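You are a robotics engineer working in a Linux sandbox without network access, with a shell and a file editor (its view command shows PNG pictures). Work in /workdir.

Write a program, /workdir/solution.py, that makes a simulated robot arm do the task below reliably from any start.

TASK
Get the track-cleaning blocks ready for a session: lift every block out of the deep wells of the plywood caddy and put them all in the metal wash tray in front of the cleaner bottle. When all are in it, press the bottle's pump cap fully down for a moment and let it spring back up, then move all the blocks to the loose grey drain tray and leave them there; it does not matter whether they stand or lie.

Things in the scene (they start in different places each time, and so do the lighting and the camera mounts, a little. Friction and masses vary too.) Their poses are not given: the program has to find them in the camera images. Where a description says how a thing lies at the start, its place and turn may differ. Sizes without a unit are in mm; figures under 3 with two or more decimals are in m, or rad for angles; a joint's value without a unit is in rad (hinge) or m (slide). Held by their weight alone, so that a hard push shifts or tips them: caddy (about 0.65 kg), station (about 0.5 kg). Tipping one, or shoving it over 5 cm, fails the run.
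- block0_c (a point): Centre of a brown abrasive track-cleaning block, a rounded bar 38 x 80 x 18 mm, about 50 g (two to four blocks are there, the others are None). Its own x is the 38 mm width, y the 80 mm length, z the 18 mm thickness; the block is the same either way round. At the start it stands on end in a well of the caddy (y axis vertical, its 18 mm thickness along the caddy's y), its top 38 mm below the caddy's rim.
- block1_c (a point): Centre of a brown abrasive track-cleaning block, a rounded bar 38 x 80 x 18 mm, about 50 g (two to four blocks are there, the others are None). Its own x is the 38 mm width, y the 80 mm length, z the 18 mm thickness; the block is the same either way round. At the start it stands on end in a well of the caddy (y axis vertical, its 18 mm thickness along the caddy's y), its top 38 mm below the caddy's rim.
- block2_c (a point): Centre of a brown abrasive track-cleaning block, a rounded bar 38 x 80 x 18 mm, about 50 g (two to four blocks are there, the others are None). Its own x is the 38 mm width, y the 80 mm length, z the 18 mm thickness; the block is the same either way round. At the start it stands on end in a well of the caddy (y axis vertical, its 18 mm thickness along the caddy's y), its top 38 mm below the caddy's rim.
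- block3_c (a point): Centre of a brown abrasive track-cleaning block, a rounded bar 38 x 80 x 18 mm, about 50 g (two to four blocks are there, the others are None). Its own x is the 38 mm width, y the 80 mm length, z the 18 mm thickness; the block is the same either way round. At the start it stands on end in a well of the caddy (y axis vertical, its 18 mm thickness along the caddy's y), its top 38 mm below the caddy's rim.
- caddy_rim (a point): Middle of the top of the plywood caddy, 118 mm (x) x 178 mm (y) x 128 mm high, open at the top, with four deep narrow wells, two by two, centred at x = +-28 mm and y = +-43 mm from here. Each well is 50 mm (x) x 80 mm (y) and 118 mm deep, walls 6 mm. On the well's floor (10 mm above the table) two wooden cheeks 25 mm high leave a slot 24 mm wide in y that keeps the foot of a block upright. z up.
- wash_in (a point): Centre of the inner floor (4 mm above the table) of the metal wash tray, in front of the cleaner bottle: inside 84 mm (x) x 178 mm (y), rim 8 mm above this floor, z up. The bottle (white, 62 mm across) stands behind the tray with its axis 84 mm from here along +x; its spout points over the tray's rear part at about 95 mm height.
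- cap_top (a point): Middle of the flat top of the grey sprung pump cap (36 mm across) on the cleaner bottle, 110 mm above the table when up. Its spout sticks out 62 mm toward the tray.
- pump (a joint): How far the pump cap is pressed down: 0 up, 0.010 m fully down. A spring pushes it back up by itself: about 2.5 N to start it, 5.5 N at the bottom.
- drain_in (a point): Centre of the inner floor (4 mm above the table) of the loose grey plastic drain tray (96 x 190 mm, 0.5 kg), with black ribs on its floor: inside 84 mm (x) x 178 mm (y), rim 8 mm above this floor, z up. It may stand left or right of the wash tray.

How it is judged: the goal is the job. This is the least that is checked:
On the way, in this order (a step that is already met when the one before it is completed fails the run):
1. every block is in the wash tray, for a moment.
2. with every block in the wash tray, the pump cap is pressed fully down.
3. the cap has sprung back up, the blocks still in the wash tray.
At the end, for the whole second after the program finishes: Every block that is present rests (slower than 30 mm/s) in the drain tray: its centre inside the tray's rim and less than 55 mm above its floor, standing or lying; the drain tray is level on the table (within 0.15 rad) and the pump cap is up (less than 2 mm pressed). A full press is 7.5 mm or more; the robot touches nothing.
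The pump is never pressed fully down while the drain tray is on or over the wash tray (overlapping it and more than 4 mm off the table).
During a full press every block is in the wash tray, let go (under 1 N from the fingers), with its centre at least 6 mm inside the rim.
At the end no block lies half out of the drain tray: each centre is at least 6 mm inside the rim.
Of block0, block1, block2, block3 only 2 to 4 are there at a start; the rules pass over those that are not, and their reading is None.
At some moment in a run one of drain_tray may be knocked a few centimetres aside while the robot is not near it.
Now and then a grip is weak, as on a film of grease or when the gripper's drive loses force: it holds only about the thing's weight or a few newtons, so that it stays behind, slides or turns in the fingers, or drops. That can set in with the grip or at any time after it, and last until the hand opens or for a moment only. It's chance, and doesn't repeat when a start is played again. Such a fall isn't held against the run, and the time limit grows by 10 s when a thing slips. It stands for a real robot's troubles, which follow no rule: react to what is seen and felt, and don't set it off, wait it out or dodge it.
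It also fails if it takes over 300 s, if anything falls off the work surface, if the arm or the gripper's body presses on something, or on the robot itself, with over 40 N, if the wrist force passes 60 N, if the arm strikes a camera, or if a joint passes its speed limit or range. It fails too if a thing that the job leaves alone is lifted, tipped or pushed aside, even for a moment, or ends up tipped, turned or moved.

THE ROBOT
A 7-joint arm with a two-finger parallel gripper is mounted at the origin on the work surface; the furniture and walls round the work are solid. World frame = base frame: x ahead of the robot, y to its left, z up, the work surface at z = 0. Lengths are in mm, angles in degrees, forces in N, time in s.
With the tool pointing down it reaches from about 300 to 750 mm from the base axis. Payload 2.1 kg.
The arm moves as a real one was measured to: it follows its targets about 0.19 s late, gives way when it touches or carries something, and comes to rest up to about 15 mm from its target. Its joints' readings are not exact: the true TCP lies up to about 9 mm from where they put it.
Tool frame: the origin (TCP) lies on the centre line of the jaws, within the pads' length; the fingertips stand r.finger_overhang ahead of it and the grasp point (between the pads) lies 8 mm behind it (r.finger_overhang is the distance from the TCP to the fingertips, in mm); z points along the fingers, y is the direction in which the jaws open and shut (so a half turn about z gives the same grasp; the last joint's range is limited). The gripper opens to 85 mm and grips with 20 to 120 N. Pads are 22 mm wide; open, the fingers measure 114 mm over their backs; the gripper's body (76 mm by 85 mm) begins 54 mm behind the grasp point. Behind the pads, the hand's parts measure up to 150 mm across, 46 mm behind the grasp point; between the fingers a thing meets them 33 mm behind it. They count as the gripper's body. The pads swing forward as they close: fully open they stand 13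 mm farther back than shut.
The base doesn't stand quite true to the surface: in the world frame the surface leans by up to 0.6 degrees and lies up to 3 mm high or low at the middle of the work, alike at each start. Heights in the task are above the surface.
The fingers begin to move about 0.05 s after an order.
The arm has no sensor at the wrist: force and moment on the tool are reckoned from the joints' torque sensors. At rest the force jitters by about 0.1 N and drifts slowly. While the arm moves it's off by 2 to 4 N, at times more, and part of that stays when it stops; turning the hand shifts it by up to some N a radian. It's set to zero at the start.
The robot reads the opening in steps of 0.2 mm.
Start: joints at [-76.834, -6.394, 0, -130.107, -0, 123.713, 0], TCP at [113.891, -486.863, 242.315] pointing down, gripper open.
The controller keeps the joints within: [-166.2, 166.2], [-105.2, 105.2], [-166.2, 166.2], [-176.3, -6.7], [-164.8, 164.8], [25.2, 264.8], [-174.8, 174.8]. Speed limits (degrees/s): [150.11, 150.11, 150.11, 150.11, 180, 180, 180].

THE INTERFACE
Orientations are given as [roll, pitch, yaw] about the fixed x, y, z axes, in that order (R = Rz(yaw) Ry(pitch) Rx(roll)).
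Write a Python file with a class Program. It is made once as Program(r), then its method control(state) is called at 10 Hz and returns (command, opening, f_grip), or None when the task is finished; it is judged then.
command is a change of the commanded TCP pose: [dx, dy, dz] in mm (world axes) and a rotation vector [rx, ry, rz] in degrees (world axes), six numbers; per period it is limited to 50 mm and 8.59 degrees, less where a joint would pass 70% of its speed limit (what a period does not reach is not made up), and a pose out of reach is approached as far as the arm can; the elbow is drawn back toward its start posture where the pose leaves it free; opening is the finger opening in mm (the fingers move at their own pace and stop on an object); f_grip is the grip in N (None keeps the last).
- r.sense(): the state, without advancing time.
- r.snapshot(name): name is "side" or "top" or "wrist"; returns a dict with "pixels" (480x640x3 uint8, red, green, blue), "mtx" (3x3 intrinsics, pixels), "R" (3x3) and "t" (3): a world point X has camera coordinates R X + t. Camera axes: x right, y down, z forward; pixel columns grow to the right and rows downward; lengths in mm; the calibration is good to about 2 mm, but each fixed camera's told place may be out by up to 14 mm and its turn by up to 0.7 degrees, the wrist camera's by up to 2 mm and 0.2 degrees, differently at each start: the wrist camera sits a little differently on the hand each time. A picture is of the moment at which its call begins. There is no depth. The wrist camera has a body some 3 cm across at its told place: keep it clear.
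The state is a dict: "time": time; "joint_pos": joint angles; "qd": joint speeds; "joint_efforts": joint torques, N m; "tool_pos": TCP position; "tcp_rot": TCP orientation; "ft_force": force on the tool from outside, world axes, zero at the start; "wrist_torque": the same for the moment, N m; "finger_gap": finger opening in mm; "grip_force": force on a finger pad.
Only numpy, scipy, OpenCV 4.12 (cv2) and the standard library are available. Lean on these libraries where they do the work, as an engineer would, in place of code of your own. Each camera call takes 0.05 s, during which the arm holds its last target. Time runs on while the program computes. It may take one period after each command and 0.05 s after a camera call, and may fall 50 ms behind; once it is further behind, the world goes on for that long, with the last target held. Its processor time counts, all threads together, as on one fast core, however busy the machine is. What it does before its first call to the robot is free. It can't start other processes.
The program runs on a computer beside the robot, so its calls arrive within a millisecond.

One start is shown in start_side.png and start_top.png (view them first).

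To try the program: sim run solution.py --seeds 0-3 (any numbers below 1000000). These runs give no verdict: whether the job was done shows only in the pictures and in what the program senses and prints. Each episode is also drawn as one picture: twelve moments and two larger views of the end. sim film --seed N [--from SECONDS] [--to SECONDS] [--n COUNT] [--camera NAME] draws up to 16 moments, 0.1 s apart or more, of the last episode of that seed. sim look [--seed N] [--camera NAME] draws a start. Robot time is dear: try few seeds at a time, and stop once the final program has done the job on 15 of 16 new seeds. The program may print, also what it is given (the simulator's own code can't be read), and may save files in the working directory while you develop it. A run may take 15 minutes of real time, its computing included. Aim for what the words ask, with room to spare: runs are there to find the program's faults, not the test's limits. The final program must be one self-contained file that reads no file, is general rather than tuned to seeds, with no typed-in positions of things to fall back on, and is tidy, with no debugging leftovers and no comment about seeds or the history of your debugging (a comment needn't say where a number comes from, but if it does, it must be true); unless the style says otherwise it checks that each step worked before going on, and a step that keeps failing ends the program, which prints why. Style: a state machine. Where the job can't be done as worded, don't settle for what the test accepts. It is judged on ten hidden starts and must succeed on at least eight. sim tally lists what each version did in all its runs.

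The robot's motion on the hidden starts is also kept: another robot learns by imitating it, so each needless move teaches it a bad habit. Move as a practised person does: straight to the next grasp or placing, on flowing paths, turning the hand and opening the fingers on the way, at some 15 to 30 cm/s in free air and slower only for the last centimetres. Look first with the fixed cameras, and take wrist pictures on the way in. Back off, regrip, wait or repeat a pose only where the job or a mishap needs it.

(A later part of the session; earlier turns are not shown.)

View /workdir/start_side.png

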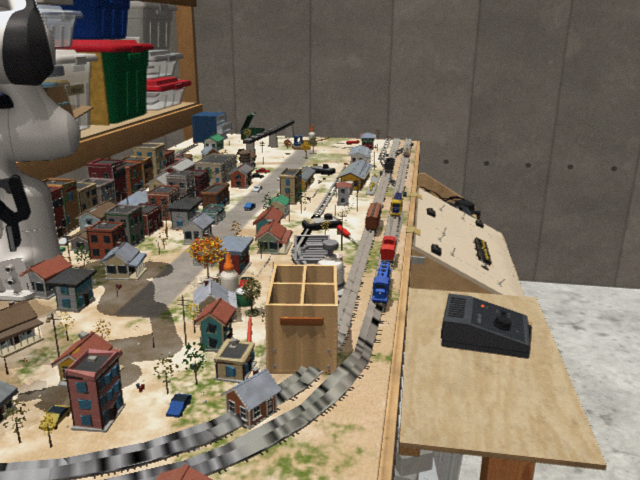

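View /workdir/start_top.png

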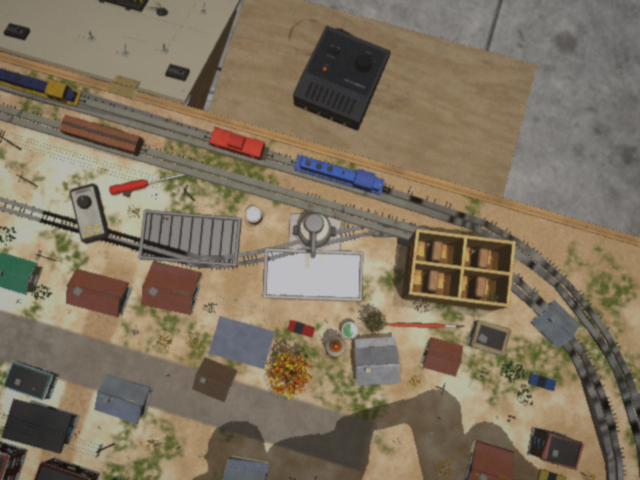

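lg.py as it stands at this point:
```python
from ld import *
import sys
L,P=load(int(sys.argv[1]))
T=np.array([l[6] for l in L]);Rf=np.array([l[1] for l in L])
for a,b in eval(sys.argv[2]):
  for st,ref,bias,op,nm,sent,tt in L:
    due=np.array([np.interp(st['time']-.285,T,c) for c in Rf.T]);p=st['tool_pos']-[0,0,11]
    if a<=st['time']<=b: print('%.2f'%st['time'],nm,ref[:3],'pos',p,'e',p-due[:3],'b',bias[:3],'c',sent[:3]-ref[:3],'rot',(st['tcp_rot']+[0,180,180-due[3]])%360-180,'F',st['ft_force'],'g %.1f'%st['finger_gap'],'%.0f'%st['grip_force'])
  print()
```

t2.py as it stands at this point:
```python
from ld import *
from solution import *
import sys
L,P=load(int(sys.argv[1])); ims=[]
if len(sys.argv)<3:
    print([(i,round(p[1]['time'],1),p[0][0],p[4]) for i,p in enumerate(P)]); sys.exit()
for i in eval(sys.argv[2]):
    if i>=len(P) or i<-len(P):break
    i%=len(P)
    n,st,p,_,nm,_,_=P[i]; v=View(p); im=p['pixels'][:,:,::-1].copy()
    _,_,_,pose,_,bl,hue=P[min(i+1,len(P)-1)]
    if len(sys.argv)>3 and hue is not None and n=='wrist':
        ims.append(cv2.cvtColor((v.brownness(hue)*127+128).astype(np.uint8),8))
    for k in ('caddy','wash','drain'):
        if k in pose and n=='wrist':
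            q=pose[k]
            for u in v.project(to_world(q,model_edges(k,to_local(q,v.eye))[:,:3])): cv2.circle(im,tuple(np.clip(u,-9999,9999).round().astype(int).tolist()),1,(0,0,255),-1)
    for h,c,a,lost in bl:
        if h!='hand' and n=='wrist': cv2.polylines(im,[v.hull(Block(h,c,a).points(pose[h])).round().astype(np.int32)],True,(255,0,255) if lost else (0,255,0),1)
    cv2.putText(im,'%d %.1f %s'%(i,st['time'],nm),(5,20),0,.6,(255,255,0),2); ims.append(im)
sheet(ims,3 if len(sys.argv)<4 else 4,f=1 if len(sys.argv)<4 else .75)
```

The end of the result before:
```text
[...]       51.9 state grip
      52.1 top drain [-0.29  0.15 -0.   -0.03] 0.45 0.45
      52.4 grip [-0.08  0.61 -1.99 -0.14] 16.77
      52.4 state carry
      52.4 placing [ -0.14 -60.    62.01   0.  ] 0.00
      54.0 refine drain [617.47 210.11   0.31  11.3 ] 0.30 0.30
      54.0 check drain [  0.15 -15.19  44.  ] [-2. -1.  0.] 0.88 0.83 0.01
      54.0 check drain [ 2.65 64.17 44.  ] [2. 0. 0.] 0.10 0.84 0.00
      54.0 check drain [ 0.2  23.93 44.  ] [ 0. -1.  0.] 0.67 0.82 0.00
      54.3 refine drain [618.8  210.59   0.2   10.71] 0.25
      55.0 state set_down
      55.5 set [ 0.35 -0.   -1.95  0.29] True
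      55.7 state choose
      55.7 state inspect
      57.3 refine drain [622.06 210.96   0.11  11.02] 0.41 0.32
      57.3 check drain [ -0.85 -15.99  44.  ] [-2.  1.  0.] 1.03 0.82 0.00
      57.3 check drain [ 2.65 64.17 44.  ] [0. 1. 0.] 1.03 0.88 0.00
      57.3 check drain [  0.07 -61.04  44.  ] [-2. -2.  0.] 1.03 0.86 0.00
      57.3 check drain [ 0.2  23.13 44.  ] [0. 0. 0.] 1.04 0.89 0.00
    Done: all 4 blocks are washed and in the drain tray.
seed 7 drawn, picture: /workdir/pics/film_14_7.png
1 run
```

View /workdir/pics/film_14_7.png

```bash
cd /workdir; python3 lg.py 3 "[(9.6,11.8),(32,34.3)]"; python3 idn3.py "[2,3]"; python3 t2.py 3 "[18,19,20,22,23,-2]"
```

View /workdir/a.png

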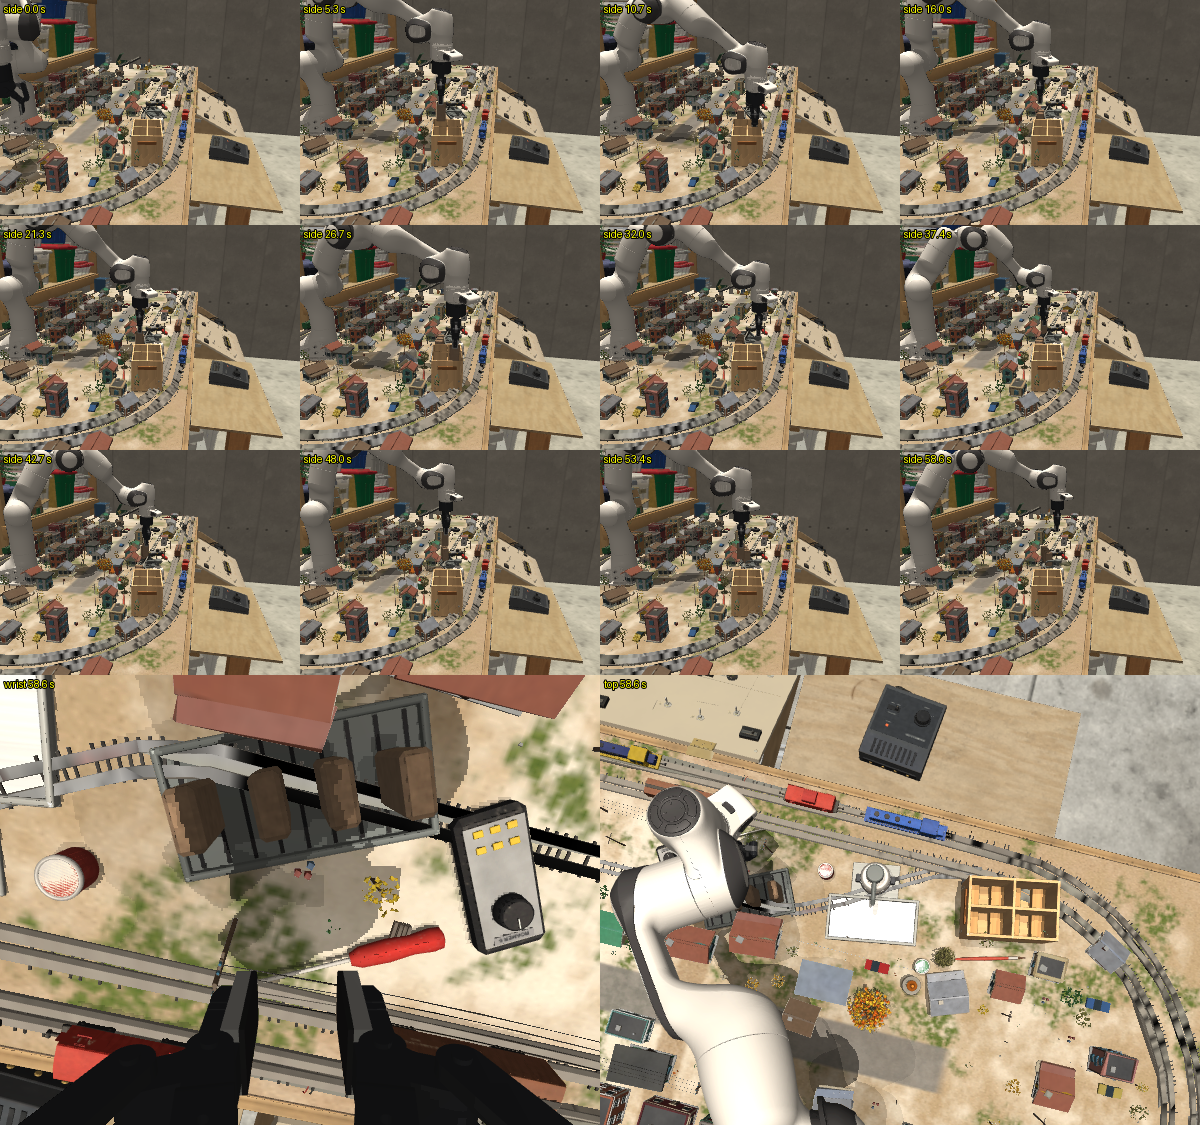

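```text
9.61 reach [ 608.1 -280.5  163.3] pos [ 603.  -244.   168.5] e [ 0.4  2.7 -3.3] b [ 1.1 -0.5  3.4] c [ 3.4 -0.2 -0.2] rot [-0.2  0.1  0. ] F [-1.8  2.3  0.6] g 27.9 0
9.71 reach [ 608.  -282.6  134.4] pos [ 605.2 -260.2  167.1] e [ 0.   1.8 -2.7] b [ 1.1 -0.7  3.8] c [ 3.9 -1.8 -7.5] rot [-0.1  0.1  0.1] F [-2.4  0.9  0.6] g 27.9 0
9.86 reach [ 607.9 -282.7  121.5] pos [ 606.7 -278.3  162.7] e [-0.9 -0.6 -2.1] b [ 1.2 -0.7  4.2] c [ 6.1 -2.3  6.2] rot [-0.1  0.1 -0. ] F [-0.9  0.1  2.1] g 27.9 0
9.96 reach [ 607.8 -282.7  111.3] pos [ 605.9 -282.9  152.8] e [-2.1 -1.5  2. ] b [ 1.6 -0.4  3.9] c [ 6.1 -1.6  0.8] rot [ 0.1  0.4 -0.1] F [-1.7  1.   2. ] g 27.9 0
10.06 reach [ 607.8 -282.7  104.6] pos [ 608.1 -285.2  137.3] e [ 0.1 -2.6  4.9] b [1.6 0.  3.1] c [ 5.4 -0.8 -0.1] rot [ 0.1  0.1 -0.1] F [-1.3  0.6  1.1] g 27.9 0
10.16 reach [ 607.8 -282.7  101.1] pos [ 609.5 -286.   122.7] e [ 1.7 -3.3  2.7] b [1.3 0.5 2.6] c [ 4.3  0.1 -0.4] rot [-0.  -0.1 -0.1] F [-1.6  0.5 -0.4] g 27.9 0
10.26 reach [ 607.8 -282.7  100. ] pos [ 609.5 -285.9  110.1] e [ 1.7 -3.2 -0.1] b [1.  1.1 2.7] c [ 3.5  0.8 -0.3] rot [-0.1 -0.  -0.1] F [-2.1  1.3  0.2] g 27.9 0
10.36 grip [ 607.8 -282.7   97. ] pos [ 609.  -285.3  101.5] e [ 1.2 -2.6 -2.6] b [0.8 1.5 2.7] c [ 2.6  1.4 -4.6] rot [-0.   0.1 -0. ] F [-1.5 -0.2 -0.2] g 27.9 0
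10.46 grip [ 607.8 -282.7   94. ] pos [ 608.5 -284.4   97.6] e [ 0.7 -1.7 -3.4] b [0.7 1.7 2.7] c [ 3.1  1.3 -2.8] rot [0.  0.2 0. ] F [-1.9  1.8  0.5] g 27.9 0
10.56 grip [ 607.8 -282.7   91. ] pos [ 608.  -283.5   95.8] e [ 0.2 -0.8 -3.7] b [0.7 1.9 2.7] c [ 3.2  1.2 -2.8] rot [0.1 0.3 0. ] F [-1.8  1.2  0.5] g 27.9 0
10.66 grip [ 607.8 -282.7   88. ] pos [ 607.9 -283.    94. ] e [ 0.1 -0.3 -2.6] b [0.7 1.9 2.7] c [ 3.3  1.1 -2.8] rot [0.1 0.2 0.1] F [-1.3  0.9  1.1] g 27.9 0
10.76 grip [ 607.8 -282.7   85. ] pos [ 608.  -282.7   91.9] e [ 0.2  0.  -1.7] b [0.7 1.9 2.7] c [ 3.2  1.1 -2.8] rot [0.  0.2 0.1] F [-2.1  0.4  0.8] g 27.9 0
10.86 grip [ 607.8 -282.7   82. ] pos [ 608.  -282.5   89.3] e [ 0.2  0.2 -1.3] b [0.6 1.9 2.7] c [ 3.2  1.  -2.8] rot [0.  0.1 0.1] F [-2.   0.7  0.9] g 27.9 0
10.96 grip [ 607.8 -282.7   79. ] pos [ 608.  -282.3   86.2] e [ 0.2  0.4 -1.3] b [0.6 1.8 2.7] c [ 3.1  1.  -2.8] rot [0.  0.1 0.1] F [-1.4  1.5  0.6] g 27.9 0
11.06 grip [ 607.8 -282.7   76. ] pos [ 608.2 -282.5   85.4] e [0.4 0.2 0.9] b [-0.8  3.6  2.7] c [ 1.7  2.9 -2.8] rot [0.  0.1 0.1] F [-4.   3.5  6.2] g 27.9 3
11.16 grip [ 607.8 -282.7   73. ] pos [ 608.4 -282.7   85.1] e [0.6 0.  3.5] b [-0.9  3.6  2.7] c [ 1.6  3.  -2.8] rot [-0.  -0.   0.1] F [-1.   1.5  1.4] g 22.1 0
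11.26 grip [ 607.8 -282.7   70. ] pos [ 608.7 -282.9   83.8] e [ 0.9 -0.1  5.3] b [-2.4  4.9  2.7] c [-0.1  4.4 -2.8] rot [-0.  -0.1  0.1] F [-4.4  2.3  8.8] g 20.1 2
11.36 grip [ 607.8 -282.7   83.7] pos [ 608.7 -282.9   83.7] e [ 0.9 -0.1  8.2] b [-2.4  4.9  2.7] c [-0.2  4.5 -2.8] rot [-0.  -0.2  0.1] F [-4.8  2.2 10.5] g 20.1 2
11.46 grip [ 607.8 -282.7   83.7] pos [ 609.4 -282.9   83.9] e [ 1.6 -0.2 11.3] b [-2.4  4.9  2.7] c [-0.2  4.5 -2.8] rot [-0.1 -0.3  0.1] F [-0.3  0.1  2.1] g 15.7 59
11.56 carry [ 607.8 -282.7   90.7] pos [ 609.8 -282.5   84. ] e [ 2.   0.3 11.9] b [-2.8  4.8  2.6] c [-5.9  6.8 12.4] rot [-0.  -0.4  0.1] F [-1.5 -0.2  4.8] g 15.7 59
11.66 carry [ 607.8 -282.7  104.7] pos [ 609.8 -282.6   84.1] e [2.  0.1 0.4] b [-3.1  4.8  2.6] c [-7.   6.7 14.5] rot [-0.  -0.4  0.1] F [-0.9 -0.3  2.1] g 15.7 59
11.76 carry [ 607.8 -282.7  125.7] pos [ 610.2 -282.4   85.6] e [2.4 0.3 0.8] b [-3.5  4.8  2.4] c [-7.4  5.7 14.4] rot [-0.  -0.5  0.1] F [-0.8  0.5 -1.2] g 15.7 59

32.01 pump [654.  -57.5  84.8] pos [653.9 -56.7  99.9] e [-0.1  0.8  6.6] b [-3.2  0.1  3.1] c [-0.4 -0.8 -2.2] rot [-0.1 -0.2  0. ] F [-3.   0.6  6.1] g -0.0 2
32.11 pump [654.  -57.5  84.8] pos [654.  -56.7  98.3] e [-0.   0.8  8. ] b [-3.2  0.1  3.1] c [-0.1 -0.6  0.8] rot [-0.1 -0.2  0.1] F [-5.9  2.  12.9] g -0.0 6
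32.21 reach [654.  -56.8 105.4] pos [654.  -56.8  98.4] e [ 0.   0.8 11. ] b [-3.2  0.1  3.1] c [-6.6 -0.2 12.6] rot [-0.1 -0.3  0.1] F [-3.7  1.7 11.2] g -0.0 5
32.31 reach [654.  -56.8 118.5] pos [654.1 -56.8  98.5] e [ 0.1  0.8 13.7] b [-3.2  0.1  3.1] c [-6.7  0.2 14. ] rot [-0.1 -0.3  0.1] F [-3.8  1.9  8.7] g -0.0 4
32.41 reach [650.1 -53.2 127.3] pos [654.3 -56.7 101.6] e [ 0.3  0.7 13.7] b [-3.2  0.1  2.7] c [-14.6   2.1   2.5] rot [-0.2 -0.4  0.1] F [-2.6  1.3  2.9] g -0.0 2
32.51 reach [638.3 -42.3 133.5] pos [654.  -56.6 111.7] e [0.  0.1 4.3] b [-3.2  0.1  2. ] c [-19.8   2.2   3.9] rot [-0.2 -0.5  0.1] F [-1.9 -0.1  0.3] g -0.0 0
32.61 reach [607.4 -14.  133.4] pos [650.9 -55.7 121.6] e [-2.6  0.5  1.7] b [-2.8  0.   1.7] c [-17.4  -0.1   4.9] rot [-0.3 -0.1  0.2] F [-1.3  0.7  0.9] g 6.0 0
32.76 reach [591.8   0.3 127.2] pos [639.5 -48.2 128.7] e [-2.9 -2.1 -2.6] b [-2.4  0.3  2.2] c [-11.7  -0.4   3.2] rot [-0.4  0.5  0.3] F [ 0.  -1.  -0.4] g 27.3 0
32.86 reach [580.1  11.  117.2] pos [625.5 -36.5 130.2] e [ 0.6 -6.5 -3.3] b [-2.5  1.4  2.7] c [-9.2  2.   5.1] rot [-0.5  0.9  0.1] F [-0.9 -0.8  0.3] g 27.9 0
32.96 reach [573.2  18.3  97.2] pos [608.6 -18.  129. ] e [ 3.5 -6.1 -3.5] b [-3.   2.3  3.2] c [-4.3  3.5  4.9] rot [-0.5  0.7  0. ] F [-1.7  0.2  0.8] g 27.9 0
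33.11 reach [573.3  18.5  85.7] pos [585.9   8.9 121.7] e [1.7 1.6 1. ] b [-3.3  2.1  3.1] c [1.7 1.5 0.4] rot [-0.4  0.2  0.1] F [-2.2  1.7  0.3] g 27.9 0
33.21 reach [573.4  18.6  77.6] pos [576.8  18.7 113.4] e [-0.3  4.5  4.8] b [-3.2  1.4  2.3] c [ 1.6  0.7 -0.1] rot [-0.3 -0.1  0.2] F [-2.   2.   2.6] g 27.9 0
33.31 reach [573.4  18.6  72.9] pos [572.   22.1 101.2] e [-1.2  3.8  5.7] b [-3.   0.8  1.4] c [ 1.5  0.3 -1.2] rot [-0.2 -0.4  0.2] F [-1.8  0.7  1.2] g 27.9 0
33.41 reach [573.5  18.6  70.6] pos [570.3  21.7  88.6] e [-3.1  3.2  4.1] b [-2.6  0.3  0.7] c [ 1.7 -0.1 -2.3] rot [-0.2 -0.3  0.1] F [-1.4  0.8  1.2] g 27.9 0
33.51 grip [573.5  18.6  67.6] pos [570.   20.9  77.8] e [-3.4  2.3  1. ] b [-2.  -0.1  0.7] c [ 1.4 -0.2 -4.4] rot [-0.1 -0.2  0. ] F [-1.3  0.5 -0.3] g 27.9 0
33.61 grip [573.5  18.6  64.6] pos [569.5  20.   70.1] e [-4.   1.4 -2.4] b [-1.4 -0.3  0.7] c [ 2.4 -0.3 -3.6] rot [-0.1  0.  -0.1] F [-1.4  0.6 -0.1] g 27.9 0
33.71 grip [573.5  18.6  65.3] pos [568.7  19.5  65.3] e [-4.7  0.8 -4.9] b [-1.4 -0.3  0.7] c [ 0.4  0.1 -3.7] rot [-0.1  0.2 -0.1] F [-2.1  0.3  0.3] g 27.9 0
33.86 grip [573.5  18.6  65.3] pos [568.7  19.1  61.5] e [-4.7  0.5 -4.2] b [-1.4 -0.3  0.7] c [ 0.4  0.1 -3.7] rot [-0.1  0.2 -0.2] F [-1.9  0.1  0.9] g 22.1 0
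33.96 grip [573.5  18.6  65.3] pos [569.3  19.1  61.5] e [-4.1  0.5 -3.4] b [-1.4 -0.3  0.7] c [ 0.4  0.1 -3.7] rot [-0.1  0.1 -0.2] F [-1.6 -0.   0.1] g 16.8 59
34.06 carry [573.5  18.6  72.3] pos [569.3  19.1  61.4] e [-4.1  0.5 -3.8] b [-0.7 -0.4  1.4] c [-4.4 -0.6 13.3] rot [-0.1  0.1 -0.2] F [-1.3  0.1  0.2] g 16.8 59
34.16 carry [573.5  18.6  86.3] pos [569.3  19.   61.4] e [-4.1  0.4 -3.8] b [-0.1 -0.5  2. ] c [-5.2  0.  13.9] rot [-0.1  0.1 -0.2] F [-1.4  0.3  0.5] g 16.8 59
34.26 carry [573.5  18.6 107.3] pos [570.4  18.9  63.6] e [-3.   0.2 -2.7] b [ 0.4 -0.5  2.4] c [-6.   0.8 14. ] rot [-0.1 -0.1 -0.2] F [-2.4 -0.2 -1.5] g 16.8 59

478
drag [[0.131, 0.038, -0.002], [0.037, 0.156, 0.005], [0.003, -0.028, 0.091]] [0.064 0.041 0.081 0.096] [ 0.041  0.03  -0.015  0.016]
fric [[0.503, 0.189, 0.137], [0.266, 0.516, -0.045], [0.085, -0.327, 0.972]] [0.08  0.378 0.723 0.713] [-0.271 -0.038 -0.177  0.203]
inertia [[0.013, -0.002, 0.003], [0.003, 0.006, 0.002], [0.002, -0.001, 0.003]] [ 0.006  0.004 -0.009  0.001] [ 0.007  0.    -0.004  0.005]
[-0.925 -1.076  0.86  -1.025  0.381  0.694 -0.412] [1.361 1.515 1.795 0.476 0.465 0.286] [ 8.185 14.717 13.704  0.904  1.084  0.748]
```

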